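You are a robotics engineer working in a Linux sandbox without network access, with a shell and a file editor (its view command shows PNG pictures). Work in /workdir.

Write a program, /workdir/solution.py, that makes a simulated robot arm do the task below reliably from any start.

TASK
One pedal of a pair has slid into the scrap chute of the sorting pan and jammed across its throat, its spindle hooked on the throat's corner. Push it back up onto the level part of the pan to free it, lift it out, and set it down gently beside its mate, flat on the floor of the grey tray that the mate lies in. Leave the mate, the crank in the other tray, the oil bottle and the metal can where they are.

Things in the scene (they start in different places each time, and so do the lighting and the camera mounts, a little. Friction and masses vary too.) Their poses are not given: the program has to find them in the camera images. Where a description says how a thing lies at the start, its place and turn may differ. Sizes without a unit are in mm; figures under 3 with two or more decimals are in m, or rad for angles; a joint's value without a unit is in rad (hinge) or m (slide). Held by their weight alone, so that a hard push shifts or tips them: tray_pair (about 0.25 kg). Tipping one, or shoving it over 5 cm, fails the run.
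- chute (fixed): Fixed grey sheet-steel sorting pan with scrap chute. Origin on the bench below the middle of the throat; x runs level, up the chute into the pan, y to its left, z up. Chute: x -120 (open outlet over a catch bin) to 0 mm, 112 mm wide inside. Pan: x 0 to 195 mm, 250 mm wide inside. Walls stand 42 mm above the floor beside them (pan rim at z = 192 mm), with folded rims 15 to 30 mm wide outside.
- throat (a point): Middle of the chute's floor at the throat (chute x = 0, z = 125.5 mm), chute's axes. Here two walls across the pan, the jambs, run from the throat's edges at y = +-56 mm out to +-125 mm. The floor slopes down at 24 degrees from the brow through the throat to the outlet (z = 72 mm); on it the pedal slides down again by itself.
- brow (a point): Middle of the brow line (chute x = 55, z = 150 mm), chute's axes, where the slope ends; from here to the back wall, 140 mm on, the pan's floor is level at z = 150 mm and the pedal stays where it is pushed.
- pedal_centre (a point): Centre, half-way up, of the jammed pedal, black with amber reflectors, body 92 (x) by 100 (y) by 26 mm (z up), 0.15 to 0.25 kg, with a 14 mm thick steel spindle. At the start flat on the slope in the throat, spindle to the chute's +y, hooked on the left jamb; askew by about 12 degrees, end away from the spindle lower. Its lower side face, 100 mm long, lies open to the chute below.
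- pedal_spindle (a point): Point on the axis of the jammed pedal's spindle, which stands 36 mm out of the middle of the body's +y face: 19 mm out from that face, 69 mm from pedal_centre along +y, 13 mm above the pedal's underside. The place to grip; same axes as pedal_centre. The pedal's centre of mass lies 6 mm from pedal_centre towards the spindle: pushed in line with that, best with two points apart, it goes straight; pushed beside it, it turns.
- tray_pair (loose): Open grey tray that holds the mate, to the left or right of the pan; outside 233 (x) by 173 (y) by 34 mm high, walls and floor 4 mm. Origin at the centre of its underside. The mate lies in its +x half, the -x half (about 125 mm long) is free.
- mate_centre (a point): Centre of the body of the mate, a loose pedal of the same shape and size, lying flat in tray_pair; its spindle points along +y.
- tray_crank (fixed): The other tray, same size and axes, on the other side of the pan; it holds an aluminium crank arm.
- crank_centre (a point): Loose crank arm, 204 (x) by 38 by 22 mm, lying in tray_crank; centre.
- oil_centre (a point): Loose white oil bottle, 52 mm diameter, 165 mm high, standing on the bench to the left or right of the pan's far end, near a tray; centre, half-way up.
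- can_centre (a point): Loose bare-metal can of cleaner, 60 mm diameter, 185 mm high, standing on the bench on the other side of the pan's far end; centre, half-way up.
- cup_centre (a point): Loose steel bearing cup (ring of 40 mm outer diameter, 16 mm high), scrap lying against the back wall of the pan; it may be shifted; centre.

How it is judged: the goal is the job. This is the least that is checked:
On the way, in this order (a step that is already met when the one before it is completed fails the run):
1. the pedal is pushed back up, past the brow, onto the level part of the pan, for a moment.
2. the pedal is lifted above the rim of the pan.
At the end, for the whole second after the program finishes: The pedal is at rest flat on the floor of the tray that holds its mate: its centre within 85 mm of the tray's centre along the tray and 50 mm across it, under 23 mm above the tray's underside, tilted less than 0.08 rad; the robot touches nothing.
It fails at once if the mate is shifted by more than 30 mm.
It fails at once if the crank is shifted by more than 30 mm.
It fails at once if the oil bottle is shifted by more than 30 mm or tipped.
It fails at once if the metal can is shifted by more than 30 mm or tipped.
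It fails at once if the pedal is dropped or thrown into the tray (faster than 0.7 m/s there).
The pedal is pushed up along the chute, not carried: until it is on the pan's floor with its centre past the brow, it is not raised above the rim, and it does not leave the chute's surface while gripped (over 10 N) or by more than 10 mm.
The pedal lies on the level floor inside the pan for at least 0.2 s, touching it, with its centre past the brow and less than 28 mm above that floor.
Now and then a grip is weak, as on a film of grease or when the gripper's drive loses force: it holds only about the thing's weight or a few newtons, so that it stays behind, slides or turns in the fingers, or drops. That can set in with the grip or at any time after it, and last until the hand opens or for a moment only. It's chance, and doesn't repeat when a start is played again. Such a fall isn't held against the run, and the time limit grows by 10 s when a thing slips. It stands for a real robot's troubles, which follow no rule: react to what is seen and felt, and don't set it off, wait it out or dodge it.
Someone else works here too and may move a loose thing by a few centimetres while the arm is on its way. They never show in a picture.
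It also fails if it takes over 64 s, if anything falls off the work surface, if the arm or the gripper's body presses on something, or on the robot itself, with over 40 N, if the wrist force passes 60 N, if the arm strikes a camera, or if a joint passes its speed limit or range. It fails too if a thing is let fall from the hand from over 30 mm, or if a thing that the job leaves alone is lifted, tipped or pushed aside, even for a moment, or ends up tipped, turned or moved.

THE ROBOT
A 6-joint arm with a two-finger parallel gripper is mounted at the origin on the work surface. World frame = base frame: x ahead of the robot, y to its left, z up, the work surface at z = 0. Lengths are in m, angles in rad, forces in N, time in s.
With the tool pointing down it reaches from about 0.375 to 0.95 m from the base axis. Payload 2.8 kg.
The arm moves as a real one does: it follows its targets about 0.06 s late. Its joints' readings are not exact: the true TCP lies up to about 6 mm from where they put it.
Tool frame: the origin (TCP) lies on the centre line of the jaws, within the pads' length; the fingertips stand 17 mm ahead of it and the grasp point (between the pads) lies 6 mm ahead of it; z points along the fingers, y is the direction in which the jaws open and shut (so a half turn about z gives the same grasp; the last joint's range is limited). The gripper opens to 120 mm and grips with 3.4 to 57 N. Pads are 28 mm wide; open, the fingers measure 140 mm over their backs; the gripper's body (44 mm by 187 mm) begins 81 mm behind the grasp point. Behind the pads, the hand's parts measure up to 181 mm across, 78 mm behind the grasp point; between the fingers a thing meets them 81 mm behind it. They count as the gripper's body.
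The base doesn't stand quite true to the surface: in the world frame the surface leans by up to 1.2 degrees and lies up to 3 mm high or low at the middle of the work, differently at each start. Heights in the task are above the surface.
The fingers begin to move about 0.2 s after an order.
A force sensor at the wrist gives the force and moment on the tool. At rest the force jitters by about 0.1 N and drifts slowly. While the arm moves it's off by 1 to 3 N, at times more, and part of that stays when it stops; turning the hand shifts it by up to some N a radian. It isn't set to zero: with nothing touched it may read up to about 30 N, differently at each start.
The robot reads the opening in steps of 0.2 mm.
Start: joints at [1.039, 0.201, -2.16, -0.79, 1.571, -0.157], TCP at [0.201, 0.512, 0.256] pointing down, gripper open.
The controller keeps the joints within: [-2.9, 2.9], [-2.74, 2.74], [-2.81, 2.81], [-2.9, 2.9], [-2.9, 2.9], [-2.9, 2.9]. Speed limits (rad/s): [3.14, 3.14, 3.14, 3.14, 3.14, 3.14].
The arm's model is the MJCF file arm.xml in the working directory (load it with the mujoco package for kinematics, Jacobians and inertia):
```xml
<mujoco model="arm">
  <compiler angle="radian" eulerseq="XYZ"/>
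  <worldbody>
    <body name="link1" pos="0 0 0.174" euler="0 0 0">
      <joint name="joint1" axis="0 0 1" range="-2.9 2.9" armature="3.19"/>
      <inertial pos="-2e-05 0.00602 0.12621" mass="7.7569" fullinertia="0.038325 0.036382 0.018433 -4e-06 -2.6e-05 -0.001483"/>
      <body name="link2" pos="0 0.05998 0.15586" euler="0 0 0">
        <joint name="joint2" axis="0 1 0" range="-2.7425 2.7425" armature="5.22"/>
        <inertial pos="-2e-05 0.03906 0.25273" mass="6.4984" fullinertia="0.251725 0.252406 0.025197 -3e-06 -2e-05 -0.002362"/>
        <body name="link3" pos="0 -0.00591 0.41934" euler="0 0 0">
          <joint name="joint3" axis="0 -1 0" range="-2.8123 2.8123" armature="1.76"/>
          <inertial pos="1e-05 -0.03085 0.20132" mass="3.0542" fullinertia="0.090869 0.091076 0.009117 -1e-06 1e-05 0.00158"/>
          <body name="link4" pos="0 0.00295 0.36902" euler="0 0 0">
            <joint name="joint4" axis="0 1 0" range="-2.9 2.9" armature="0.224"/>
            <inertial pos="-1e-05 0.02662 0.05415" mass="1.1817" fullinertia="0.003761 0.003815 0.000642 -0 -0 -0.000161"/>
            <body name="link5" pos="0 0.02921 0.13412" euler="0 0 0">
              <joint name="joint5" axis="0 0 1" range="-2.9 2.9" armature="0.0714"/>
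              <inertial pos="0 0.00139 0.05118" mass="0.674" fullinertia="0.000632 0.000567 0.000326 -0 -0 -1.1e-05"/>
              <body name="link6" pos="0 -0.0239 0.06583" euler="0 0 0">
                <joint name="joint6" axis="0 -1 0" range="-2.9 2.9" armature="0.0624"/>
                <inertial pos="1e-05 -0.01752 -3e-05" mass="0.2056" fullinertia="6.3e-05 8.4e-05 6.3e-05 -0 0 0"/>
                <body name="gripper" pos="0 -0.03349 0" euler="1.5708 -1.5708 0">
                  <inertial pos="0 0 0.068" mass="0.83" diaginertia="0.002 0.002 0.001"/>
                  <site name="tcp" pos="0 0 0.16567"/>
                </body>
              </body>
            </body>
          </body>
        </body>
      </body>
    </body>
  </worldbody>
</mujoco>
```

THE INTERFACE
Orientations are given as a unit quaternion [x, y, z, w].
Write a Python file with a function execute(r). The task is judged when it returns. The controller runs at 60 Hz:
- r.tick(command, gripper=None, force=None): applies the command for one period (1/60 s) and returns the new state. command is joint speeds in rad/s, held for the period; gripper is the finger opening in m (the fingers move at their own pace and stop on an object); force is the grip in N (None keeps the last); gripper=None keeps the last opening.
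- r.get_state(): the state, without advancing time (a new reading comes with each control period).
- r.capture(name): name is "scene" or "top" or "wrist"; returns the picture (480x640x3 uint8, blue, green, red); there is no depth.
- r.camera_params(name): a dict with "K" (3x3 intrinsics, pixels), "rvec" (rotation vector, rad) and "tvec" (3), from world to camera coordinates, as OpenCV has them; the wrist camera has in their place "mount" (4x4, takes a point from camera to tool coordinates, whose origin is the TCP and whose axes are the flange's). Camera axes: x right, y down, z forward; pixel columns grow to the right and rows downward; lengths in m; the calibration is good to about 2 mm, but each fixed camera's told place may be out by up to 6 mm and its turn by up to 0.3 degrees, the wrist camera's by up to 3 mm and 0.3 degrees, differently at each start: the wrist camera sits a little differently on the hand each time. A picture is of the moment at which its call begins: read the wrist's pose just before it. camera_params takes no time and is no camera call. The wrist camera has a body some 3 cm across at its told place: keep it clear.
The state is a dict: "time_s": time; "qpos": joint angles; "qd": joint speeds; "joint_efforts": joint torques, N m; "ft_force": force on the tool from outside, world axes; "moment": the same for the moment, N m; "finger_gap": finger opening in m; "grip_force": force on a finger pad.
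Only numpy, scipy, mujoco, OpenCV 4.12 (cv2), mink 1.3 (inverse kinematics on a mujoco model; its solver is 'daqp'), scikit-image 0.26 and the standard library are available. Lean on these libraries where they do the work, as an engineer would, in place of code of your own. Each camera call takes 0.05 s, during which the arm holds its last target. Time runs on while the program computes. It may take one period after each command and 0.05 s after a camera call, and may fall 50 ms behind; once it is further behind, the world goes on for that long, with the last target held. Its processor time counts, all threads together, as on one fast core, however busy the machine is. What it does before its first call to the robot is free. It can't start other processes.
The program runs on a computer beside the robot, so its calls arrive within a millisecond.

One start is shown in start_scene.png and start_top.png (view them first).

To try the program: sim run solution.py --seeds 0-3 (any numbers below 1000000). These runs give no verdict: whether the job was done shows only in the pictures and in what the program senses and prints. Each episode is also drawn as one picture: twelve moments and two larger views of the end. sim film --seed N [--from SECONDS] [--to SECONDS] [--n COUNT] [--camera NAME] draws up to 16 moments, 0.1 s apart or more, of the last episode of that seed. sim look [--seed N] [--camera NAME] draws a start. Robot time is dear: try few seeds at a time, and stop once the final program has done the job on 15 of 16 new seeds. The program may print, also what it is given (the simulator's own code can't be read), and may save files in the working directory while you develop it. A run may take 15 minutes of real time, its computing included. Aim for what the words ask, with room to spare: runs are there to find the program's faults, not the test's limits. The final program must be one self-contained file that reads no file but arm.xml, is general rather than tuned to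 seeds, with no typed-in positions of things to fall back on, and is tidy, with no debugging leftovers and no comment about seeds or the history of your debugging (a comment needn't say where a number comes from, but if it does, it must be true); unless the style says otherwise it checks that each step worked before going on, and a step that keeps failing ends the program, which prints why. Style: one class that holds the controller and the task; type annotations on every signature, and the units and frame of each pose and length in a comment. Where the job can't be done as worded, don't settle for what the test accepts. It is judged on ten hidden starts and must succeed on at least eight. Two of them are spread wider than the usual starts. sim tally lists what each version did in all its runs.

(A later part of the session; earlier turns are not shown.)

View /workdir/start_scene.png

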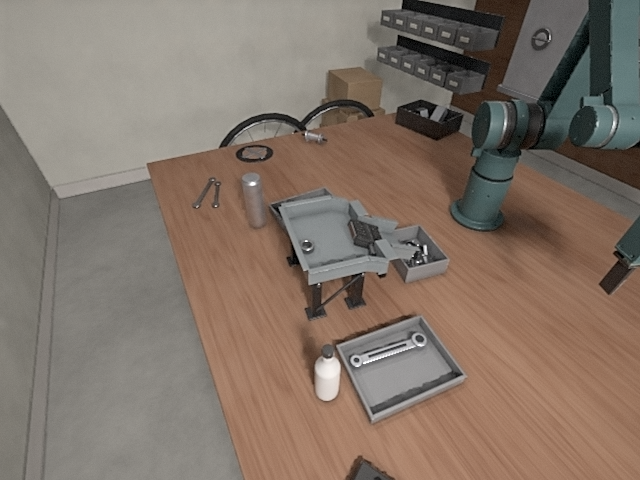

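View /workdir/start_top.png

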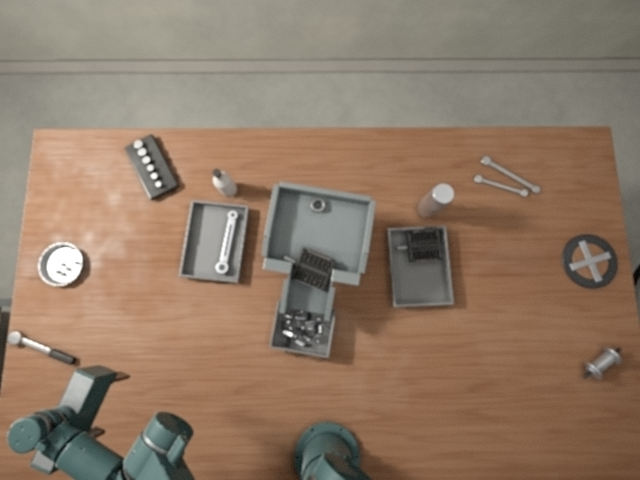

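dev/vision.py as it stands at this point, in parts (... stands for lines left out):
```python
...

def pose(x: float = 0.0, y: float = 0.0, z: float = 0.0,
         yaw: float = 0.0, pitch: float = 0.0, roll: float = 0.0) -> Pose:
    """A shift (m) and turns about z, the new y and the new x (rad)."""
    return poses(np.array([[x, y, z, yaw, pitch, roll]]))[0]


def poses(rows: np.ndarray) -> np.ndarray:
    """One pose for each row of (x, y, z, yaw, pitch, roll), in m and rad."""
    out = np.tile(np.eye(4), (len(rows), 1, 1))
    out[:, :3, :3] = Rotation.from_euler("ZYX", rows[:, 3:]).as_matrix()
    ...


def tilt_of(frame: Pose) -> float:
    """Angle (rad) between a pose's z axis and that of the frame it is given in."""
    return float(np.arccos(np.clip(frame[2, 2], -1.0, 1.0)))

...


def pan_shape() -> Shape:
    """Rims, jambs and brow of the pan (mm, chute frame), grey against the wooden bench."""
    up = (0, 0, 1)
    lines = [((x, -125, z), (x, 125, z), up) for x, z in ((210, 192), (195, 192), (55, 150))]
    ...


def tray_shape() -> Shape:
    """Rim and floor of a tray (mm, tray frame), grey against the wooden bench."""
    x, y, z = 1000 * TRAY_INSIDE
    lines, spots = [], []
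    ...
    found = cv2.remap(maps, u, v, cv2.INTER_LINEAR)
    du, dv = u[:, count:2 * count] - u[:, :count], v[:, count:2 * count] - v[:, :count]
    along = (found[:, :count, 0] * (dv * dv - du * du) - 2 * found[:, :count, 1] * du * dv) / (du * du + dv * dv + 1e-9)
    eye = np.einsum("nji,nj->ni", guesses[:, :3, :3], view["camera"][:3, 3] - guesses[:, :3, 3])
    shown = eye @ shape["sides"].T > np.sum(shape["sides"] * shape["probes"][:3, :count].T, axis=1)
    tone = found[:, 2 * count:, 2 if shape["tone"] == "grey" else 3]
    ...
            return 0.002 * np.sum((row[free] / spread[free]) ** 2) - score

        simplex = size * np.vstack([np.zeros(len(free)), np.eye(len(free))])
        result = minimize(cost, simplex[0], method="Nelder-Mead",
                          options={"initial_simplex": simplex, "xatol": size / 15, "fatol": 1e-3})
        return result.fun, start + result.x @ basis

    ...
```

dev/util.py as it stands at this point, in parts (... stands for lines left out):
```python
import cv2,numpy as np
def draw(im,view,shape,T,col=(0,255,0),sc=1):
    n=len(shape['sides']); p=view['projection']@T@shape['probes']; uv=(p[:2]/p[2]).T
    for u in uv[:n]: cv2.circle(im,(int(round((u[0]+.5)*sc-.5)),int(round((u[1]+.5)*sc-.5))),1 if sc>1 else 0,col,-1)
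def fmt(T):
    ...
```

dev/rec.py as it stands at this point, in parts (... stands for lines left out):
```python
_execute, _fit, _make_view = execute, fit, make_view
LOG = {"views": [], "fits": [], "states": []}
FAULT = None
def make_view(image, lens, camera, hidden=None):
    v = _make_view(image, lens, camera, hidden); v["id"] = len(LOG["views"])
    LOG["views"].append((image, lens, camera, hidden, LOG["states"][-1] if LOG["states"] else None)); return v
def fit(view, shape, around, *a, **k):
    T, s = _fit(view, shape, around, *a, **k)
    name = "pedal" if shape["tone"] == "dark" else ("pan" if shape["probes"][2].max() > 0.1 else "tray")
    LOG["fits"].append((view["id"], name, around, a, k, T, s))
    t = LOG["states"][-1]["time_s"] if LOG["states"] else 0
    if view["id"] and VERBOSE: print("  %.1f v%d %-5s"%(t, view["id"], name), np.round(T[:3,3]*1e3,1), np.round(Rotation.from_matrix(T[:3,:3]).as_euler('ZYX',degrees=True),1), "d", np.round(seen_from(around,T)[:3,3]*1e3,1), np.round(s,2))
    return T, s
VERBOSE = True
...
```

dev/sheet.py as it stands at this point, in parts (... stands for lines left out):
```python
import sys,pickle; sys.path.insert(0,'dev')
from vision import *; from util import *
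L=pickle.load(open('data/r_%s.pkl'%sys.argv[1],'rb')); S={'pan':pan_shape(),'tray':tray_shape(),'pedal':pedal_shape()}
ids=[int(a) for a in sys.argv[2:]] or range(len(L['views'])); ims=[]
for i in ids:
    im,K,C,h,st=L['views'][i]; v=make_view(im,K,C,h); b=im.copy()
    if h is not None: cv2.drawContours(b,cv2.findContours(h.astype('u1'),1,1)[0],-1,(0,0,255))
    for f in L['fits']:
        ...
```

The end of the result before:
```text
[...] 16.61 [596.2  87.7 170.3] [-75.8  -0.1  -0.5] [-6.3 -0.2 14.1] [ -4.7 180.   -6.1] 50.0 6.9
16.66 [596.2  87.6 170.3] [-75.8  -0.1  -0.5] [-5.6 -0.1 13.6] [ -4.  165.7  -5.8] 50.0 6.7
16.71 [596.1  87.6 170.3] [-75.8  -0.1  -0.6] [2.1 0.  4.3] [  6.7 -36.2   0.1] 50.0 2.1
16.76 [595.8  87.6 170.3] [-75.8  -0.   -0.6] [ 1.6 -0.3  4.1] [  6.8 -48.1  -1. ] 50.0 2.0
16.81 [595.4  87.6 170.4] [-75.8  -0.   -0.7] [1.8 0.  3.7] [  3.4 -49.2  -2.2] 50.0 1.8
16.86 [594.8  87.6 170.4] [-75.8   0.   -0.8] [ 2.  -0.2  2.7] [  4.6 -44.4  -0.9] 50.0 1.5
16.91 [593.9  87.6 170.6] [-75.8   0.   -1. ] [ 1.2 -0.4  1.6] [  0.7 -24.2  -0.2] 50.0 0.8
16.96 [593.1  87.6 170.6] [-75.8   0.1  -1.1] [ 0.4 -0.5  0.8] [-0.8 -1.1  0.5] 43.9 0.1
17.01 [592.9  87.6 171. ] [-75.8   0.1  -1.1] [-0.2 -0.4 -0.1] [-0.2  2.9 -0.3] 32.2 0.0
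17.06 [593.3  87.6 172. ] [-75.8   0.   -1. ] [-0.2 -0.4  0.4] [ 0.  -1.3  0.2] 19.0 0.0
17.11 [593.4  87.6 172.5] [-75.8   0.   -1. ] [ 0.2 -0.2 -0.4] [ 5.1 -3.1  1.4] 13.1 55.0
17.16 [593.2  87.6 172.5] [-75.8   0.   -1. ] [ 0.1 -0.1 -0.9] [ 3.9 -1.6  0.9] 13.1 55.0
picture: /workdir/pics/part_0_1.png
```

```bash
cd /workdir; cat > solution.py <<'E'
"""Free the pedal jammed in the sorting pan's chute and lay it beside its mate.

Things are found by fitting edge models of them to the pictures: roughly in the top camera, then closely in
the wrist camera. Lengths are in m, angles in rad, forces in N and times in s unless a comment says otherwise.
"World" is the robot's base frame.
"""
import itertools
from collections import deque
from typing import Any, Sequence

import cv2
import mink
import mujoco
import numpy as np
from scipy.ndimage import gaussian_filter1d
from scipy.optimize import minimize
from scipy.spatial.transform import Rotation

Pose = np.ndarray  # 4x4 (m), takes points from a thing's own frame to the frame named beside it
Shape = dict[str, Any]  # what a thing looks like, see make_shape
View = dict[str, Any]  # a picture made ready for fitting, see make_view

# Chute frame (m, rad): origin on the bench below the throat, x level into the pan, z up.
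SLOPE = np.radians(24.0)
THROAT_Z = 0.1255
BROW_X = 0.055
FLOOR_Z = 0.150
RIM_Z = 0.192
PAN_BOXES = (((-0.035, -0.145, 0.0), (0.215, 0.145, 0.197)),  # opposite corners: the pan, then chute and bin
             ((-0.220, -0.080, 0.0), (0.000, 0.080, 0.170)))

# Pedal frame (m): origin at the body's centre, y along the spindle, z up.
PEDAL_HALF = np.array([0.046, 0.050, 0.013])
SPINDLE_WIDTH = 0.014
SPINDLE_END_Y = 0.086
GRIP_Y = 0.070
MASS_CENTRE_Y = 0.006

# Tray frame (m): origin at the centre of the underside, x towards the mate, z up.
TRAY_INSIDE = np.array([0.1125, 0.0825, 0.034])  # half length, half width, height of the rim
LYING_Z = 0.017  # centre of a pedal on the tray's floor

# Hand frame (m): origin at the TCP, x towards the wrist camera, y along the jaws' travel, z back up the fingers.
TIP_REACH = 0.017  # the fingertips lie this far along -z
PAD_HALF_WIDTH = 0.014  # along x
HAND_BOXES = (((-0.022, -0.094, 0.072), (0.022, 0.094, 0.170)),  # opposite corners: body, camera, wrist
              ((0.020, -0.005, 0.125), (0.100, 0.035, 0.165)),
              ((-0.045, -0.045, 0.165), (0.045, 0.045, 0.260)))
GRIP_Z = 0.0075  # TCP above the spindle's axis, which leaves the fingertips 3.5 mm above the floor
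OPEN_GAP = 0.040  # jaws' opening around the spindle
PUSH_GAP = 0.050  # jaws' opening for a push at two points
FIRM_GRIP = 55.0  # N
LIGHT_GRIP = 12.0  # N, lets the spindle pivot between the pads

CARRY_Z = RIM_Z + 0.058  # world height of the TCP (m) at which a level pedal clears the rim, bottle and can
PERIOD = 1 / 60  # s
LAG_TICKS = 4  # periods by which the arm trails its targets
WRIST_RANGE = 2.8  # rad, usable range of the last joint either way
GOOD_FIT = 0.25  # least edge score at which a thing counts as seen
MAX_TRIES = 3


# ---------------------------------------------------------------- geometry

def poses(rows: np.ndarray) -> np.ndarray:
    """One pose for each row of (x, y, z, yaw, pitch, roll), in m and rad."""
    out = np.tile(np.eye(4), (len(rows), 1, 1))
    out[:, :3, :3] = Rotation.from_euler("ZYX", rows[:, 3:]).as_matrix()
    out[:, :3, 3] = rows[:, :3]
    return out


def pose(x: float = 0.0, y: float = 0.0, z: float = 0.0,
         yaw: float = 0.0, pitch: float = 0.0, roll: float = 0.0) -> Pose:
    """A shift (m) and turns about z, the new y and the new x (rad)."""
    return poses(np.array([[x, y, z, yaw, pitch, roll]]))[0]


def row_of(frame: Pose) -> np.ndarray:
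    """(x, y, z, yaw, pitch, roll) of a pose, in m and rad, in the frame it is given in."""
    return np.r_[frame[:3, 3], Rotation.from_matrix(frame[:3, :3]).as_euler("ZYX")]


def levelled(frame: Pose, z: float | None = None) -> Pose:
    """The pose without its tilt, and at height z (m, same frame) if one is given."""
    x, y, height, yaw = row_of(frame)[:4]
    return pose(x, y, height if z is None else z, yaw)


def tilt_of(frame: Pose) -> float:
    """Angle (rad) between a pose's z axis and that of the frame it is given in."""
    return float(np.arccos(np.clip(frame[2, 2], -1.0, 1.0)))


def seen_from(frame: Pose, thing: Pose) -> Pose:
    """The pose of `thing` in `frame`, both given in one common frame."""
    return np.linalg.solve(frame, thing)


def box_points(frame: Pose, low: Sequence[float], high: Sequence[float], count: int = 2) -> np.ndarray:
    """A grid of points (m) through a box given in `frame`'s own axes, in the frame that `frame` is given in."""
    grid = np.array(list(itertools.product(*np.linspace(low, high, count).T)))
    return grid @ frame[:3, :3].T + frame[:3, 3]


def wrist_angle(hand: Pose) -> float:
    """About the angle (rad) of the last joint for a downward hand at this world pose."""
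    x, y, _, yaw = row_of(hand)[:4]
    first_joint = np.arctan2(y, x) - np.arcsin(0.086 / np.hypot(x, y))  # the hand hangs 86 mm beside the arm
    return float((first_joint - yaw + np.pi) % (2 * np.pi) - np.pi)


TOOL_IN_HAND = pose(roll=np.pi)
HAND_IN_PEDAL = pose(0.0, GRIP_Y, GRIP_Z, -np.pi / 2)  # the grip; it puts the camera over the pedal's body
PEDAL_ON_SLOPE = pose(z=THROAT_Z, pitch=-SLOPE) @ pose(z=PEDAL_HALF[2])  # chute frame, centred in the throat


# ---------------------------------------------------------------- vision

def make_shape(lines: list[tuple], spots: list[tuple], tone: str, spacing: float) -> Shape:
    """Sample a thing's looks. All lengths given here are in mm, in the thing's own frame.

    A line is (start, end, side): an edge that shows when the camera lies towards `side`.
    A spot is (x, y, z, sign): a place where the picture has (+1) or lacks (-1) the `tone`.
    """
    points, tangents, sides = [], [], []
    for start, end, side in lines:
        span = np.subtract(end, start, dtype=float)
        count = max(2, round(np.linalg.norm(span) / spacing))
        points += [start + span * (i + 0.5) / count for i in range(count)]
        tangents += [span / np.linalg.norm(span)] * count
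        sides += [side] * count
    points, table = np.array(points), np.array(spots, dtype=float)
    has_tone = table[:, 3] > 0
    probes = np.vstack([points, points + tangents, table[:, :3]]) / 1000
    return {"probes": np.c_[probes, np.ones(len(probes))].T.astype(np.float32),  # m, one in each column
            "sides": np.array(sides, dtype=float), "tone": tone,
            "weights": np.where(has_tone, 0.5 / has_tone.sum(), -0.5 / (~has_tone).sum())}


def pan_shape() -> Shape:
    """Rims, jambs and brow of the pan (mm, chute frame), grey against the wooden bench."""
    up = (0, 0, 1)
    lines = [((x, -125, z), (x, 125, z), up) for x, z in ((210, 192), (195, 192), (55, 150))]
    spots = [(x, y, 192, 1) for x in (70, 135, 195) for y in (-125, -60, 0, 60, 125)]
    spots += [(230, y, 192, -1) for y in (-110, -55, 0, 55, 110)]
    for s in (-1, 1):
        for y in (125 * s, 140 * s):
            lines += [((55, y, 192), (195, y, 192), up), ((0, y, 167.5), (55, y, 192), up)]
        lines += [((x, 56 * s, 167.5), (x, 125 * s, 167.5), up) for x in (0, -30)]
        lines += [((-120, y, 114), (-35, y, 152), up) for y in (56 * s, 71 * s)]
        spots += [(-15, 110 * s, 167, 1), (-60, 55 * s, 141, 1), (-110, 55 * s, 118, 1)]
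        spots += [(x, 160 * s, 192, -1) for x in (70, 130, 190)]
        spots += [(x, y * s, 150, -1) for x in (-55, -100) for y in (95, 125)]
    return make_shape(lines, spots, "grey", 10)


def tray_shape() -> Shape:
    """Rim and floor of a tray (mm, tray frame), grey against the wooden bench."""
    x, y, z = 1000 * TRAY_INSIDE
    lines, spots = [], []
    for s in (-1, 1):
        for out in (0, 5.5):
            lines += [((-x, s * (y + out), z), (x, s * (y + out), z), (0, 0, 1)),
                      ((s * (x + out), -y, z), (s * (x + out), y, z), (0, 0, 1))]
        lines += [((-x, s * y, 4), (x, s * y, 4), (0, -s, 0)), ((s * x, -y, 4), (s * x, y, 4), (-s, 0, 0))]
        for share in np.linspace(-0.85, 0.85, 6):
            for out, sign in ((-6, 1), (3, 1), (8, -1), (22, -1)):
                spots += [(share * x, s * (y + out), z, sign), (s * (x + out), share * y, z, sign)]
    return make_shape(lines, spots, "grey", 10)


def pedal_shape() -> Shape:
    """End plates, tube, ribs and bright spindle of a pedal (mm, pedal frame), dark on any ground."""
    up = (0, 0, 1)
    lines = [((-5, 86, 2), (5, 86, 2), up)] * 4  # the spindle's end tells one rib from the next: extra weight
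    spots = [(x, y, 12, 1) for x in (-36, -18, 0, 18, 36) for y in (-45, -22, 0, 22, 42, 46)]
    spots += [(x, y, 5, -1) for x in (-2, 2) for y in (57, 63, 69, 75, 82)]
    for s in (-1, 1):
        lines += [((-45, s * y, z), (45, s * y, z), up) for y, z in ((40, 12), (49.5, 10.5))]
        lines += [((-45, s * 50, -11), (45, s * 50, -11), (0, s, 0)),
                  ((s * 45, -50, -11), (s * 45, 50, -11), (s, 0, 0)),
                  ((s * 44.5, -50, 10), (s * 44.5, 50, 10), up),
                  ((s * 8, -40, 10), (s * 8, 40, 10), up),
                  ((s * 7, 56, 0), (s * 7, 86, 0), up)]
        for rib in np.linspace(-32.2, 32.2, 6):
            lines += [((s * 16, y, 12), (s * 40, y, 12), up) for y in (rib - 3.6, rib + 3.6)]
            lines.append(((s * 16, rib - 3, 12), (s * 16, rib + 3, 12), up))
        spots += [(s * 54, y, 5, -1) for y in (-36, -12, 12, 36)]
        spots += [(s * x, y, 5, -1) for x in (20, 38) for y in (-56, 55, 60)]
    return make_shape(lines, spots, "dark", 6)


PAN, TRAY, PEDAL = pan_shape(), tray_shape(), pedal_shape()


def make_view(image: np.ndarray, lens: np.ndarray, camera: Pose) -> View:
    """Edge and tone maps of a picture taken with intrinsics `lens` (pixels) from the world pose `camera`."""
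    smooth = cv2.GaussianBlur(image.astype(np.float32), (0, 0), 0.7) + 8
    light = np.log(smooth.mean(axis=2))
    warmth = np.log(smooth[..., 2] / smooth[..., 0])
    # An edge is a complex number at twice its angle, so it makes no difference which side is the brighter.
    edge = sum((cv2.Sobel(c, -1, 1, 0, scale=1 / 8) + 1j * cv2.Sobel(c, -1, 0, 1, scale=1 / 8)) ** 2
               for c in (light, warmth))
    strength = np.sqrt(np.abs(edge)) + 1e-6
    return {"edge": edge / (strength * (strength + 0.04)),
            "grey": np.clip((0.25 - warmth) / 0.12, -1, 1),
            "dark": np.clip((np.median(light) - light) / 0.4, -2, 2),
            "clear": np.ones_like(light),
            "lens": lens, "camera": camera, "projection": lens @ np.linalg.inv(camera)[:3]}


def without(view: View, points: np.ndarray) -> View:
    """The view with the convex body spanned by `points` (m, world) blanked out."""
    pixels = np.c_[points, np.ones(len(points))] @ view["projection"].T
    outline = cv2.convexHull((pixels[:, :2] / pixels[:, 2:]).astype(np.int32))
    clear = view["clear"].copy()
    cv2.fillConvexPoly(clear, outline, 0)
    cv2.polylines(clear, [outline], True, 0, thickness=14)
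    return {**view, "clear": clear}


def match(view: View, maps: np.ndarray, shape: Shape, guesses: np.ndarray) -> np.ndarray:
    """For each world pose in `guesses`: edge score, tone score and the share of the edges that is in sight."""
    count = len(shape["sides"])
    pixels = (view["projection"] @ guesses).astype(np.float32) @ shape["probes"]
    u, v = pixels[:, 0] / pixels[:, 2], pixels[:, 1] / pixels[:, 2]
    found = cv2.remap(maps, u, v, cv2.INTER_LINEAR)
    du, dv = u[:, count:2 * count] - u[:, :count], v[:, count:2 * count] - v[:, :count]
    along = found[:, :count, 0] * (dv * dv - du * du) - 2 * found[:, :count, 1] * du * dv
    along /= du * du + dv * dv + 1e-9
    eye = np.einsum("nji,nj->ni", guesses[:, :3, :3], view["camera"][:3, 3] - guesses[:, :3, 3])
    facing = eye @ shape["sides"].T > np.sum(shape["sides"] * shape["probes"][:3, :count].T, axis=1)
    return np.c_[np.mean(along * facing, axis=1), found[:, 2 * count:, 2] @ shape["weights"],
                 np.mean(found[:, :count, 3] * facing, axis=1)]


def fit(view: View, shape: Shape, around: Pose, reach: Sequence[float], step: float,
        slack: Sequence[float] = (0.0, 0.0, 0.0), least_seen: float = 0.6) -> tuple[Pose, float]:
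    """Find a shape near the world pose `around`; return its world pose and its edge score (at most 1).

    A grid of `step` (m) covers `reach` = (x m, y m, yaw rad) either way, in the axes of `around`, and its best
    places are refined. `slack` = (z m, pitch rad, roll rad) says how far those three may be out.
    The score is marked down if less than the share `least_seen` of the shape is in sight.
    """
    centre = shape["probes"][:3].mean(axis=1)
    radius = np.linalg.norm(shape["probes"][:3].T - centre, axis=1).mean()
    pivot, back = around @ pose(*centre), pose(*-centre)
    eye = seen_from(pivot, view["camera"])[:3, 3]
    steps = np.array([1, 1, 1, 1 / radius, 1 / radius, 1 / radius]) * step
    spread = np.array([np.inf, np.inf, slack[0], np.inf, slack[1], slack[2]])
    planar, loose = np.array([0, 1, 3]), np.flatnonzero(spread)
    layers = np.dstack([view["edge"].real, view["edge"].imag, view[shape["tone"]], view["clear"]])
    layers = (layers * view["clear"][..., None]).astype(np.float32)
    step_pixels = step * view["lens"][0, 0] / np.linalg.norm(eye)
    coarse, medium, fine = (cv2.GaussianBlur(layers, (0, 0), blur)
                            for blur in (max(1.5, step_pixels / 2), max(1.0, step_pixels / 5), 0.7))

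    def placed(rows: np.ndarray) -> np.ndarray:
        """World poses for offsets (m, rad) from `around`; a change of z moves along the line of sight."""
        return pivot @ poses(rows + np.outer(rows[:, 2], np.r_[eye[:2] / eye[2], np.zeros(4)])) @ back

    def merit(rows: np.ndarray, maps: np.ndarray) -> np.ndarray:
        """Score of each offset (m, rad), less a small charge for using the slack."""
        scores = [match(view, maps, shape, placed(rows[i:i + 500])) for i in range(0, len(rows), 500)]
        return np.vstack(scores) @ (1.0, 0.3, 0.0) - 0.002 * np.sum((rows[:, loose] / spread[loose]) ** 2, axis=1)

    def climb(start: np.ndarray, maps: np.ndarray, free: np.ndarray, size: float) -> np.ndarray:
        """The best offset (m, rad) near `start`, varying its `free` entries by about `size` steps."""
        basis = np.diag(steps)[free]
        simplex = size * np.vstack([np.zeros(len(free)), np.eye(len(free))])
        result = minimize(lambda shift: -merit((start + shift @ basis)[None], maps)[0], simplex[0],
                          method="Nelder-Mead", options={"initial_simplex": simplex, "xatol": size / 10})
        return start + result.x @ basis

    def best_of(rows: Sequence[np.ndarray], maps: np.ndarray) -> np.ndarray:
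        """The offset (m, rad) with the highest merit."""
        return rows[np.argmax(merit(np.array(rows), maps))]

    xs, ys, yaws = (s * np.arange(-np.ceil(r / s), np.ceil(r / s) + 1) for r, s in zip(reach, steps[planar]))
    grid = np.array(list(itertools.product(xs, ys, [0], yaws, [0], [0])))
    scores = merit(grid, coarse)
    peaks = []
    while len(peaks) < 5 and np.isfinite(scores.max()):
        start = grid[np.argmax(scores)]
        scores[np.all(np.abs(grid - start) < 1.5 * steps, axis=1)] = -np.inf
        peaks.append(climb(start, medium, planar, 0.5))
    rough = best_of(peaks, medium)
    # Parallel edges lie close together, so neighbouring alignments are tried before the last climb.
    shifts, heights = np.linspace(-1.5, 1.5, 13) * step, np.unique(np.linspace(-1.5, 1.5, 7) * slack[0])
    near = np.array(list(itertools.product(shifts, shifts, heights, [0], [0], [0])))
    starts = [rough, climb(rough, medium, loose, 0.5)] if any(slack) else [rough]
    best = best_of([climb(best_of(start + near, fine), fine, loose, 0.25) for start in starts], fine)
    found = placed(best[None])
    edges, _, in_sight = match(view, fine, shape, found)[0]
    return found[0], float(edges / max(in_sight, least_seen))


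def best_fit(fits: Sequence[tuple[Pose, float]]) -> tuple[Pose, float]:
    """The (world pose, score) with the highest score."""
    return max(fits, key=lambda found: found[1])


def required(name: str, found: tuple[Pose, float]) -> Pose:
    """The world pose from a fit that the job cannot do without."""
    if found[1] < GOOD_FIT:
        raise RuntimeError(f"cannot make out the {name} (score {found[1]:.2f})")
    return found[0]


# ---------------------------------------------------------------- the robot

class PedalJob:
    """The arm's controller and the task."""

    def __init__(self, robot: Any) -> None:
        model = mujoco.MjModel.from_xml_path("arm.xml")
        self.plan = mink.Configuration(model)  # the joint angles (rad) that the arm is sent to
        self.scratch = mink.Configuration(model)
        self.tcp_task = mink.FrameTask("tcp", "site", position_cost=1.0, orientation_cost=0.5)
        self.limits = [mink.ConfigurationLimit(model, min_distance_from_limits=0.03),
                       mink.VelocityLimit(model, {model.joint(i).name: 2.6 for i in range(model.njnt)})]
        self.robot = robot
        self.state = robot.get_state()
        self.plan.update(self.state["qpos"])
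        self.planned = deque([self.plan.q] * LAG_TICKS, maxlen=LAG_TICKS)  # recent joint plans (rad)
        self.readings = deque([self.plan.q], maxlen=6)  # recent joint readings (rad)
        self.pan = np.eye(4)  # chute frame in the world
        self.tray = np.eye(4)  # the mate's tray in the world
        self.mate = np.eye(4)  # the mate in the world
        self.held = np.linalg.inv(HAND_IN_PEDAL)  # the gripped pedal in the hand frame

    # ------------------------------------------------------------ motion

    def tick(self, speeds: np.ndarray, **jaws: float) -> None:
        """Run one period at the joint speeds (rad/s), trimming away the arm's sag."""
        trim = np.clip(3.0 * (self.planned[0] - self.state["qpos"]), -0.05, 0.05)
        self.plan.integrate_inplace(speeds, PERIOD)
        self.state = self.robot.tick(speeds + trim, **jaws)
        self.planned.append(self.plan.q)
        self.readings.append(np.array(self.state["qpos"]))

    def rest(self, seconds: float) -> np.ndarray:
        """Stand still; return the wrist force (N, world axes) at the end of that time."""
        forces = []
        for _ in range(round(seconds / PERIOD)):
            self.tick(np.zeros(6))
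            forces.append(self.state["ft_force"])
        return np.mean(forces[-5:], axis=0)

    def hand(self, joints: np.ndarray | None = None) -> Pose:
        """World pose of the hand at the joint angles (rad), by default the ones last read."""
        self.scratch.update(self.state["qpos"] if joints is None else joints)
        return self.scratch.get_transform_frame_to_world("tcp", "site").as_matrix() @ TOOL_IN_HAND

    def move(self, *path: Pose, speed: float = 0.3, limit: float = 20.0, holding: bool = False) -> bool:
        """Take the hand through world poses at `speed` (m/s), with rounded corners.

        Returns False if it stopped short: at a contact over `limit` (N), or on losing the pedal it was `holding`.
        """
        path = (self.hand(self.plan.q), *path)
        rows = np.array([row_of(point) for point in path])
        for row, point in zip(rows, path):  # turn the way round that the last joint allows
            wrist, bearing = wrist_angle(point), np.arctan2(row[1], row[0])
            row[3] += 2 * np.pi * np.round((bearing - wrist - row[3]) / (2 * np.pi))
            row[3] += wrist - np.clip(wrist, -WRIST_RANGE, WRIST_RANGE)
        legs = np.diff(rows, axis=0)
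        durations = np.maximum(np.linalg.norm(legs[:, :3], axis=1) / speed, np.linalg.norm(legs[:, 3:], axis=1) / 1.4)
        marks = np.r_[0, np.cumsum(durations + 1e-6)]
        times = np.arange(-0.2, marks[-1] + 0.2, PERIOD)
        samples = np.column_stack([np.interp(times, marks, column) for column in rows.T])
        samples = gaussian_filter1d(samples, 0.075 / PERIOD, axis=0, mode="nearest", truncate=2.5)
        zero, load = self.rest(0.1), np.zeros(3)
        for sample in samples:
            self.tcp_task.set_target(mink.SE3.from_matrix(pose(*sample) @ TOOL_IN_HAND))
            self.tick(mink.solve_ik(self.plan, [self.tcp_task], PERIOD, "daqp", 1e-6, limits=self.limits))
            load += 0.5 * (self.state["ft_force"] - zero - load)
            drift = 6.0 * np.linalg.norm(sample[3:] - rows[0, 3:])  # N; the sensor's zero shifts as the hand turns
            if np.linalg.norm(load) > limit + drift or (holding and not self.has_spindle()):
                self.back_off()
                return False
        return True

    def back_off(self) -> None:
        """Return to where the arm was a moment ago, which takes the load off a contact."""
        way = self.readings[0] - self.plan.q
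        ticks = max(2, int(np.ceil(np.abs(way).max() / (0.4 * PERIOD))))
        for _ in range(ticks):
            self.tick(way / (ticks * PERIOD))
        self.rest(0.15)

    def travel(self, goal: Pose, height: float = CARRY_Z, holding: bool = False) -> bool:
        """Go to a world pose by way of `height` (m, world); False if the pedal it was `holding` is lost or struck."""
        start = self.hand()
        path = [point if point[2, 3] > height else levelled(point, height) for point in (start, goal)]
        arrived = self.move(*path, goal, speed=0.25 if holding else 0.4, holding=holding)
        if not arrived and not holding:
            raise RuntimeError("the hand ran into something")
        return arrived

    def set_jaws(self, gap: float, force: float = FIRM_GRIP, wait: bool = True) -> None:
        """Send the jaws to an opening (m) with a grip force (N) and, if asked, wait until they stop."""
        self.tick(np.zeros(6), gripper=gap, force=force)
        if wait:
            self.rest(0.3)
            for _ in range(15):
                before = self.state["finger_gap"]
                self.rest(0.1)
                if abs(self.state["finger_gap"] - before) < 0.001:
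                    break

    def has_spindle(self) -> bool:
        """Whether the jaws stand as wide as the spindle."""
        return abs(self.state["finger_gap"] - SPINDLE_WIDTH) < 0.004

    def clears_pan(self, hand: Pose) -> bool:
        """Whether the hand's body, camera and wrist are clear of the pan with the hand at this world pose."""
        points = np.vstack([box_points(seen_from(self.pan, hand), low, high, 5) for low, high in HAND_BOXES])
        return not any(np.all((points > low) & (points < high), axis=1).any() for low, high in PAN_BOXES)

    # ------------------------------------------------------------ looking

    def top_view(self) -> View:
        """The top camera's view."""
        params = self.robot.camera_params("top")
        world = np.eye(4)  # the world in the camera's frame
        world[:3, :3] = Rotation.from_rotvec(np.ravel(params["rvec"])).as_matrix()
        world[:3, 3] = np.ravel(params["tvec"])
        return make_view(self.robot.capture("top"), params["K"], np.linalg.inv(world))

    def wrist_view(self) -> View:
        """The wrist camera's view once the arm has settled, with the fingers blanked out."""
        self.rest(0.2)
        params = self.robot.camera_params("wrist")
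        hand, inner = self.hand(), self.state["finger_gap"] / 2
        view = make_view(self.robot.capture("wrist"), params["K"], hand @ TOOL_IN_HAND @ params["mount"])
        for s in (-1, 1):
            finger = box_points(hand, (-PAD_HALF_WIDTH, s * inner, -TIP_REACH),
                                (PAD_HALF_WIDTH, s * (inner + 0.012), 0.075))
            view = without(view, finger)
        return view

    def survey(self) -> None:
        """Find the pan and the mate's tray roughly, searching the arm's workspace in the top camera."""
        view = self.top_view()
        self.pan = required("pan", fit(view, PAN, pose(x=0.57), (0.22, 0.27, 0.9), 0.015))
        options = []
        for side in (-1, 1):
            beside = pose(self.pan[0, 3], self.pan[1, 3] + 0.36 * side)
            tray, score = fit(view, TRAY, beside, (0.25, 0.2, np.pi / 2), 0.015)
            for frame in (tray, tray @ pose(yaw=np.pi)):
                half = frame @ pose(x=TRAY_INSIDE[0] / 2, z=LYING_Z)
                pixels = np.c_[box_points(half, (-0.03, -0.04, 0), (0.03, 0.02, 0), 8), np.ones(8 ** 3)]
                pixels = (pixels @ view["projection"].T).astype(np.float32)
                dark = cv2.remap(view["dark"], *(pixels[:, :2] / pixels[:, 2:]).T[:, None], cv2.INTER_LINEAR)
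                options.append((dark.mean(), frame, score))
        self.tray = required("mate's tray", max(options, key=lambda option: option[0])[1:])

    def measure_tray(self) -> None:
        """Measure the tray and the mate from above."""
        self.travel(levelled(self.tray @ pose(0.02, -0.017), 0.3))
        view = self.wrist_view()
        self.tray = required("tray", fit(view, TRAY, self.tray, (0.06, 0.06, 0.35), 0.006, (0.01, 0.02, 0.02)))
        half = self.tray @ pose(x=TRAY_INSIDE[0] / 2, z=LYING_Z)
        self.mate = required("mate", fit(view, PEDAL, half, (0.03, 0.035, 0.3), 0.005))

    def measure_pan(self) -> Pose:
        """Measure the pan from above; return the jammed pedal's world pose."""
        self.travel(self.pan @ pose(0.115, -0.017, 0.44))
        view = self.wrist_view()
        self.pan = required("pan", fit(view, PAN, self.pan, (0.025, 0.025, 0.06), 0.005, (0.01, 0.02, 0.02)))
        pedal, score = fit(view, PEDAL, self.pan @ PEDAL_ON_SLOPE, (0.05, 0.03, 0.45), 0.005)
        return pedal if score > GOOD_FIT else self.search_pedal()

    def without_mate(self, view: View) -> View:
        """The view with the mate blanked out, lest it be taken for the pedal."""
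        return without(view, box_points(self.mate, -0.75 * PEDAL_HALF, 0.75 * PEDAL_HALF))

    def fit_leaning(self, view: View, rough: Pose) -> tuple[Pose, float]:
        """World pose and score of a pedal near the world pose `rough`, which may lean any way."""
        leans = ((0, 0), (0.3, 0), (-0.3, 0), (0, 0.3), (0, -0.3))
        return best_fit([fit(view, PEDAL, levelled(rough) @ pose(pitch=pitch, roll=roll), (0.015, 0.015, 0.15),
                             0.005, (0.015, 0.2, 0.2)) for pitch, roll in leans])

    def search_pedal(self) -> Pose:
        """Look from high up for a pedal that is not where it should be; return its rough world pose."""
        self.set_jaws(0.12, wait=False)
        for spot in (self.hand(), self.tray, self.pan @ pose(x=BROW_X)):
            x, y = spot[:2, 3]  # m, world
            self.travel(pose(x, y, 0.42, np.arctan2(y, x) - 0.7))
            view = self.without_mate(self.wrist_view())
            grounds = ((pose(x, y, self.tray[2, 3] + LYING_Z + 0.008), (0.18, 0.2, np.pi)),
                       (self.pan @ pose(0.11, 0.0, FLOOR_Z + 0.02), (0.07, 0.12, np.pi)),
                       (self.pan @ PEDAL_ON_SLOPE, (0.06, 0.08, np.pi)))
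            rough, _ = best_fit([fit(view, PEDAL, around, reach, 0.01, (0.015, 0.2, 0.2)) for around, reach in grounds])
            pedal, score = self.fit_leaning(view, rough)
            if score > GOOD_FIT:
                return pedal
        raise RuntimeError("the pedal is nowhere to be seen")

    def find_pedal(self, guess: Pose | None) -> Pose:
        """Measure the pedal's world pose from just above it; `guess` is where it should lie flat, None if lost."""
        for _ in range(MAX_TRIES):
            around = self.search_pedal() if guess is None else guess
            hover = levelled(around @ HAND_IN_PEDAL) @ pose(x=0.012, z=0.115)
            if not self.clears_pan(hover):
                hover = levelled(hover, CARRY_Z)
            self.set_jaws(OPEN_GAP, wait=False)
            is_near = np.linalg.norm(hover[:2, 3] - self.hand()[:2, 3]) < 0.04
            self.travel(hover, hover[2, 3] - 0.01 if is_near else CARRY_Z)
            view = self.without_mate(self.wrist_view())
            if guess is None:
                pedal, score = self.fit_leaning(view, around)
            else:
                pedal, score = fit(view, PEDAL, around, (0.045, 0.045, 0.5), 0.005, (0.005, 0.1, 0.1))
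            if score > GOOD_FIT:
                if tilt_of(seen_from(self.pan, pedal)) < 0.13:  # flat, as far as a picture can tell
                    return self.pan @ levelled(seen_from(self.pan, pedal))
                return pedal
            guess = None
        raise RuntimeError("cannot make out the pedal from close by")

    def check_hold(self, view: View) -> bool:
        """Measure the pedal in the hand; False if it is gone or has turned in the fingers."""
        hand = self.hand()
        pedal, score = fit(view, PEDAL, hand @ self.held, (0.009, 0.009, 0.06), 0.003, (0.005, 0.03, 0.2))
        held = seen_from(hand, pedal)
        if not self.has_spindle() or score < 0.8 * GOOD_FIT or tilt_of(held) > 0.11:
            return False
        self.held = levelled(held)
        return True

    # ------------------------------------------------------------ the task

    def is_in_throat(self, pedal: Pose) -> bool:
        """Whether a pedal at this world pose lies in line with the chute and short of the level floor."""
        x, y, z = seen_from(self.pan, pedal)[:3, 3]  # m, chute frame
        return -0.06 < x < BROW_X + 0.015 and abs(y) < 0.05 and z > 0.1

    def is_placed(self, pedal: Pose) -> bool:
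        """Whether a pedal at this world pose lies flat on the floor of the mate's tray."""
        local = seen_from(self.tray, pedal)
        x, y, z = local[:3, 3]  # m, tray frame
        return abs(x) < 0.078 and abs(y) < 0.045 and abs(z - LYING_Z) < 0.009 and tilt_of(local) < 0.08

    def push(self, pedal: Pose) -> Pose:
        """Push the pedal (world pose) up over the brow with both fingers; return where it should then lie."""
        local = seen_from(self.pan, pedal)
        lane = float(np.clip((local @ pose(y=MASS_CENTRE_Y))[1, 3], -0.01, 0.01))  # y (m), chute frame
        start = box_points(local, -PEDAL_HALF, PEDAL_HALF)[:, 0].min() - 0.012  # x (m), chute frame

        def fingers_at(x: float, lift: float = 0.0) -> Pose:
            """World pose of the hand with the fingers' leading edges at x (m, chute frame), `lift` (m) higher."""
            tips = min(THROAT_Z + x * np.tan(SLOPE) + 0.011, FLOOR_Z + 0.008)
            return self.pan @ pose(x - PAD_HALF_WIDTH, lane, tips + TIP_REACH + lift)

        self.set_jaws(PUSH_GAP, wait=False)
        self.travel(fingers_at(start, 0.05))
        if self.move(fingers_at(start), speed=0.06, limit=6.0):
            self.move(fingers_at(BROW_X - 0.007), fingers_at(BROW_X), speed=0.055, limit=12.0)
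        clear = self.hand() @ pose(x=-0.008, z=0.002)
        self.move(clear, clear @ pose(z=0.06), speed=0.15)
        return self.pan @ pose(BROW_X + PEDAL_HALF[0], lane, FLOOR_Z + PEDAL_HALF[2])

    def pick(self, pedal: Pose) -> bool:
        """Grip the pedal (world pose) by its spindle and try the grip with a short lift; on failure let go."""
        grips = (pedal @ HAND_IN_PEDAL, levelled(pedal @ HAND_IN_PEDAL @ pose(x=-0.003)))
        grip = next((g for g in grips if self.clears_pan(g) and self.clears_pan(g @ pose(z=0.06))), None)
        if grip is None:
            raise RuntimeError("the pedal lies too close under the pan for the hand to reach its spindle")
        if self.move(grip @ pose(z=0.06), grip @ pose(z=0.04), speed=0.2, limit=10.0):
            if not self.move(grip, speed=0.035, limit=4.0):
                self.move(self.hand() @ pose(z=0.002))
        self.rest(0.1)
        grip, short = self.hand(), seen_from(grip, self.hand())[2, 3]
        if short < 0.007:
            self.set_jaws(0.0)
            self.held = np.linalg.inv(HAND_IN_PEDAL)
            if self.has_spindle() and self.move(pose(z=0.022) @ grip, speed=0.06, holding=True):
                if self.check_hold(self.wrist_view()):
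                    return True
                self.set_jaws(0.0, LIGHT_GRIP, wait=False)
                self.move(grip, speed=0.04, limit=10.0, holding=True)
        self.release()
        return False

    def release(self) -> None:
        """Open the jaws and draw the fingers clear."""
        self.set_jaws(max(OPEN_GAP, self.state["finger_gap"] + 0.01))
        self.move(self.hand() @ pose(z=0.045), speed=0.15)

    def free_place(self) -> Pose:
        """World pose for the pedal in the middle of the tray's free part, like the mate if the wrist allows."""
        mate_edge = box_points(seen_from(self.tray, self.mate), -PEDAL_HALF, PEDAL_HALF)[:, 0].min()
        middle = self.tray @ pose(x=(mate_edge - TRAY_INSIDE[0]) / 2, z=LYING_Z)
        centring = pose(y=(PEDAL_HALF[1] - SPINDLE_END_Y) / 2)
        if abs(wrist_angle(middle @ centring @ HAND_IN_PEDAL)) > WRIST_RANGE:
            return middle @ pose(yaw=np.pi) @ centring
        return middle @ centring

    def hand_over_place(self, height: float) -> Pose:
        """World pose of the hand that holds the pedal `height` (m) above its place in the tray."""
        return self.free_place() @ pose(z=height) @ np.linalg.inv(self.held)

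    def sight_tray(self) -> bool:
        """Bring the pedal down to just over the rim, following the tray if it has moved; False on a slip."""
        for _ in range(MAX_TRIES):
            view = self.wrist_view()
            if not self.check_hold(view):
                return False
            view = without(view, box_points(self.hand() @ self.held, -PEDAL_HALF, PEDAL_HALF))
            tray, tray_score = fit(view, TRAY, self.tray, (0.06, 0.06, 0.35), 0.006, least_seen=0.2)
            carried = tray @ seen_from(self.tray, self.mate)
            mate, mate_score = fit(view, PEDAL, carried, (0.02, 0.02, 0.15), 0.005, least_seen=0.3)
            if min(tray_score, mate_score) < GOOD_FIT:
                if not self.move(self.hand() @ pose(z=0.07), speed=0.2, holding=True):
                    return False
                continue
            self.tray, self.mate = tray, mate
            if not self.move(self.hand_over_place(0.048), speed=0.15, limit=8.0, holding=True):
                return False
            view = self.wrist_view()
            if not self.check_hold(view):
                return False
            view = without(view, box_points(self.hand() @ self.held, -PEDAL_HALF, PEDAL_HALF))
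            mate, score = fit(view, PEDAL, self.mate, (0.0, 0.0, 0.0), 0.003, least_seen=0.3)
            if score > GOOD_FIT and np.linalg.norm(mate[:3, 3] - self.mate[:3, 3]) < 0.005:
                return True
            if not self.move(self.hand_over_place(0.17), speed=0.2, holding=True):
                return False
        raise RuntimeError("cannot make out the tray and the mate past the pedal in the hand")

    def deliver(self) -> bool:
        """Carry the gripped pedal to the tray and set it down; False if it slipped or met something on the way."""
        if not (self.move(levelled(self.hand(), CARRY_Z), speed=0.2, limit=12.0, holding=True)
                and self.check_hold(self.wrist_view())
                and self.travel(self.hand_over_place(0.17), holding=True)
                and self.sight_tray()
                and self.move(self.hand_over_place(0.012), speed=0.05, limit=5.0, holding=True)):
            return False
        self.move(self.hand_over_place(-0.008), speed=0.015, limit=3.5, holding=True)
        self.release()
        return True

    def lay_in_pan(self) -> Pose | None:
        """Lay a pedal that has turned in the fingers flat in the pan; return its rough world pose, None if lost."""
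        length = GRIP_Y + PEDAL_HALF[1]  # m, from the grip to the pedal's far end
        flat_z = FLOOR_Z + PEDAL_HALF[2] + GRIP_Z  # TCP height (m, chute frame) with the pedal flat on the floor
        lean = 0.7  # rad; swings a hanging pedal's far end out, so that it slides away on meeting the floor

        def hand_at(shift: float, height: float, pitch: float) -> Pose:
            """World pose of the hand `shift` (m) along the chute's y and `height` (m) above `flat_z`."""
            return self.pan @ pose(BROW_X + PEDAL_HALF[0], 0.012 + shift, flat_z + height, -np.pi / 2, -pitch)

        above = hand_at(0.0, length + 0.015, lean)
        if self.travel(above, CARRY_Z + length - 0.02, holding=True):
            self.move(hand_at(0.0, 0.0, lean), speed=0.04, limit=4.0, holding=True)
            height = seen_from(self.pan, self.hand())[2, 3] - flat_z
            steep = np.arcsin(np.clip(height / length, 0.0, 0.995))  # rad, the pedal's slant on touching
            arc = np.linspace(steep, min(steep, np.pi / 4), 4)
            shifts = length * (np.cos(arc) - np.cos(steep))
            path = [hand_at(shift, max(0.0, length * np.sin(slant)), lean) for shift, slant in zip(shifts, arc)]
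            self.set_jaws(0.0, LIGHT_GRIP)
            self.move(*path[1:], hand_at(shifts[-1], 0.002, 0.0), speed=0.06, limit=12.0, holding=True)
        if not self.has_spindle():
            return None
        if seen_from(self.pan, self.hand())[2, 3] > flat_z + 0.02:
            raise RuntimeError("cannot lay the slipped pedal down in the pan")
        pedal = self.pan @ levelled(seen_from(self.pan, self.hand() @ self.held), FLOOR_Z + PEDAL_HALF[2])
        self.release()
        return pedal

    def run(self) -> None:
        """Do the job, choosing each step by where the pedal is seen to lie."""
        self.survey()
        self.measure_tray()
        pedal = self.measure_pan()
        pushes = grips = 0
        while not self.is_placed(pedal):
            if self.is_in_throat(pedal):
                pushes += 1
                if pushes > MAX_TRIES:
                    raise RuntimeError("the pedal will not stay on the level part of the pan")
                guess = self.push(pedal)
            else:
                grips += 1
                if grips > MAX_TRIES + 2:
                    raise RuntimeError("the pedal cannot be gripped and carried to the tray")
                if not self.pick(pedal):
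                    print("The grip did not hold; looking again.")
                    guess = pedal
                elif self.deliver():
                    guess = self.free_place()
                else:
                    print("The pedal slipped or met something on the way; recovering it.")
                    guess = self.lay_in_pan() if self.has_spindle() else None
            pedal = self.find_pedal(guess)


def execute(r: Any) -> None:
    """Do the job with the robot `r` and print how it ended."""
    cv2.setNumThreads(1)
    try:
        PedalJob(r).run()
    except RuntimeError as reason:
        print(f"Stopped: {reason}.")
    else:
        print("Done: the pedal lies flat in the tray beside its mate.")
E
python - <<'E'
s=open('/workdir/dev/rec.py').read()
s=s.replace("def make_view(image, lens, camera, hidden=None):","def make_view(image, lens, camera):").replace("_make_view(image, lens, camera, hidden)","_make_view(image, lens, camera)").replace("(image, lens, camera, hidden, LOG","(image, lens, camera, None, LOG")
s=s.replace('LOG["fits"].append((view["id"], name, around, a, k, T, s))','LOG["fits"].append((view["id"], name, around, a, k, T, s, np.packbits(view["clear"]>0)))')
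s=s.replace('if view["id"] and VERBOSE:','if VERBOSE:')
s+='''
_bo = PedalJob.back_off
def _b(self):
    print("  %.1f stop at" % self.state["time_s"], np.round(self.hand()[:3,3]*1e3,1), "gap %.1f" % (self.state["finger_gap"]*1e3)); _bo(self)
PedalJob.back_off = _b
_ip = PedalJob.is_placed
def _i(self, p):
    r = row_of(seen_from(self.tray, p)); print("  in tray", np.round(r[:3]*1e3,1), np.round(np.degrees(r[3:]),1), "in pan", np.round(seen_from(self.pan,p)[:3,3]*1e3,1), "mate", np.round(seen_from(self.tray,self.mate)[:3,3]*1e3,1)); return _ip(self, p)
PedalJob.is_placed = _i
'''
open('/workdir/dev/rec.py','w').write(s)
s=open('/workdir/dev/sheet.py').read()
s=s.replace("from vision import *","sys.path.insert(0,'.'); from solution import *").replace("make_view(im,K,C,h)","make_view(im,K,C)")
open('/workdir/dev/sheet.py','w').write(s)
E
cat > dev/t3.py <<'E'
import sys,pickle,time; sys.path[:0]=['dev','.']
from solution import *; from util import *
np.set_printoptions(suppress=True); cv2.setNumThreads(1)
S={'pan':PAN,'tray':TRAY,'pedal':PEDAL}
for t in sys.argv[1:]:
    L=pickle.load(open('data/r_%s.pkl'%t,'rb')); V=[make_view(*v[:3]) for v in L['views']]
    for f in L['fits']:
        v=dict(V[f[0]]); h=L['views'][f[0]][3]
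        if h is not None: v['clear']=(~h).astype('f4')
        if len(f)>7: v['clear']=np.unpackbits(f[7]).reshape(480,640).astype('f4')
        t0=time.process_time(); T,s=fit(v,S[f[1]],f[2],*f[3],**f[4]); print(f[0],f[1],fmt(T),round(s,2),'was',fmt(f[5]),round(time.process_time()-t0,2))
E
python dev/t3.py 70864 72737
```

```text
0 pan [502.5   0.1   0. ] [14.2  0.   0. ] 0.65 was [502.6   0.1   0. ] [14.3  0.   0. ] 0.18
0 tray [ 548.5 -320.     0. ] [-3.  0.  0.] 0.65 was [ 546.6 -321.     0. ] [-3.1  0.   0. ] 0.21
0 pedal [ 611.7 -342.5   17. ] [0.5 0.  0. ] 0.19 was [ 611.6 -345.1   17. ] [-1.  0.  0.] 0.05
0 pedal [ 482.8 -285.4   17. ] [177.1   0.    0. ] 0.15 was [ 482.4 -273.4   17. ] [177.6   0.    0. ] 0.04
0 tray [464.3 306.3   0. ] [-5.8  0.   0. ] 0.67 was [462.4 305.9   0. ] [-5.7  0.   0. ] 0.21
0 pedal [524.  254.2  17. ] [-4.7  0.   0. ] 0.16 was [525.2 254.4  17. ] [-5.6  0.   0. ] 0.05
0 pedal [415.1 360.1  17. ] [-172.2    0.     0. ] 0.2 was [416.1 360.2  17. ] [-171.4    0.     0. ] 0.05
1 tray [ 553.9 -330.9    6.2] [-3.5  0.7 -0.3] 0.6 was [ 548.1 -333.7   -1. ] [-3.3  2.5 -0.4] 0.12
1 pedal [ 612.9 -354.9   13.3] [-1.2  2.5 -0.3] 0.39 was [ 612.6 -361.9   13.3] [-0.9  2.5 -0.3] 0.07
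2 pan [505.5 -11.    5. ] [14.3  0.7 -0.1] 0.62 was [505.2 -10.8   5.1] [14.3  0.8  0. ] 0.08
2 pedal [504.8 -13.  143.5] [ -0.1 -22.5   5.6] 0.48 was [504.5 -12.8 143.4] [  0.4 -22.6   5.5] 0.08
3 pedal [612.   20.8 166.5] [14.1  0.8  0. ] 0.5 was [611.9  20.6 166.5] [14.2  0.8  0. ] 0.08
3 pedal [612.6  21.2 166.1] [13.9 -3.3  1.7] 0.51 was [611.9  20.8 167.1] [14.3  0.9  1.7] 0.08
5 pedal [614.3  21.4 166.4] [13.7 -1.4  0.8] 0.49 was [613.6  21.2 166.7] [13.9  1.4  1. ] 0.1
6 pedal [613.6  21.9 244.9] [13.8 -0.7  0.9] 0.51 was [613.   21.6 245.2] [14.   1.4  0.9] 0.1
7 tray [ 560.1 -330.6   -1.5] [-3.5  2.5 -0.4] 0.36 was [ 559.8 -330.3   -1.5] [-3.6  2.5 -0.4] 0.07
8 pedal [ 501.8 -350.6  244.5] [-3.4  0.6  0.4] 0.57 was [ 501.9 -351.2  247.4] [-3.1  0.1 -1.1] 0.1
9 pedal [ 618.8 -355.9   13. ] [-1.1  2.5 -0.3] 0.27 was [ 619.1 -355.6   13. ] [-0.8  2.5 -0.2] 0.09
10 pedal [ 523.2 -347.3   26.1] [-5.2 -6.8  1.1] 0.52 was [ 521.7 -347.2   24.5] [-5.2 -0.9  1.7] 0.12
0 pan [539.  -65.3   0. ] [-15.7   0.    0. ] 0.6 was [539.1 -65.1   0. ] [-15.7   0.    0. ] 0.15
0 tray [ 445.1 -333.7    0. ] [-11.9   0.    0. ] 0.6 was [ 445.5 -330.     0. ] [-11.8   0.    0. ] 0.2
0 pedal [ 523.1 -404.7   17. ] [31.5  0.   0. ] 0.06 was [ 419.5 -374.7   17. ] [-5.7  0.   0. ] 0.05
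0 pedal [ 395.4 -267.7   17. ] [175.3   0.    0. ] 0.16 was [ 393.9 -272.6   17. ] [178.2   0.    0. ] 0.05
0 tray [467.5 354.6  -0. ] [3.6 0.  0. ] 0.63 was [466.7 354.3   0. ] [3.4 0.  0. ] 0.2
0 pedal [527.1 336.8  17. ] [4.1 0.  0. ] 0.27 was [527.4 336.4  17. ] [4.3 0.  0. ] 0.04
0 pedal [397.  408.4  17. ] [-172.2    0.     0. ] 0.12 was [397.7 406.5  17. ] [-172.2    0.     0. ] 0.05
1 tray [465.2 354.7  10.6] [ 3.9 -0.2  0.6] 0.65 was [461.1 351.2   3.8] [ 3.6 -0.5  0.3] 0.11
1 pedal [523.7 336.5  21.3] [ 4.8 -0.5  0.3] 0.52 was [524.2 329.9  21.3] [ 4.8 -0.5  0.3] 0.06
2 pan [534.6 -68.4   6. ] [-15.5   0.2   0.8] 0.54 was [536.1 -70.4   5. ] [-15.5  -0.4   0.1] 0.09
2 pedal [530.2 -71.3 142.6] [-30.2 -23.6   6.1] 0.52 was [531.1 -71.6 143.1] [-29.6 -23.7   5.9] 0.07
3 pedal [640.2 -91.1 168.7] [-15.4  -0.4   0.1] 0.59 was [640.3 -91.2 168.7] [-15.5  -0.4   0.1] 0.07
3 pedal [640.4 -91.1 168.9] [-15.4  -2.6   0.4] 0.59 was [640.7 -91.4 169.1] [-15.7  -4.3  -0. ] 0.07
5 pedal [638.6 -90.6 167.5] [-15.2   0.2  -0.3] 0.54 was [637.3 -95.8 166.9] [-15.8  -4.2   1. ] 0.1
6 pedal [638.4 -90.1 244.6] [-15.1   0.1  -1.4] 0.54 was [638.7 -89.5 244.8] [-16.2  -4.4   2.7] 0.1
7 tray [468.7 354.5   3.9] [ 3.7 -0.5  0.3] 0.42 was [468.6 358.8   4. ] [ 3.6 -0.5  0.3] 0.08
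8 pedal [413.4 330.3 245. ] [ 4.3  4.2 -2.5] 0.55 was [413.6 331.1 245.2] [3.6 0.3 0.4] 0.11
9 pedal [525.5 338.   21.3] [ 4.4 -0.5  0.3] 0.36 was [526.3 331.7  21.3] [ 4.7 -0.5  0.3] 0.08
10 pedal [429.9 334.8  23.9] [2.9 0.5 0.1] 0.48 was [429.8 328.3  24.8] [ 2.5  0.7 -3.1] 0.12
```

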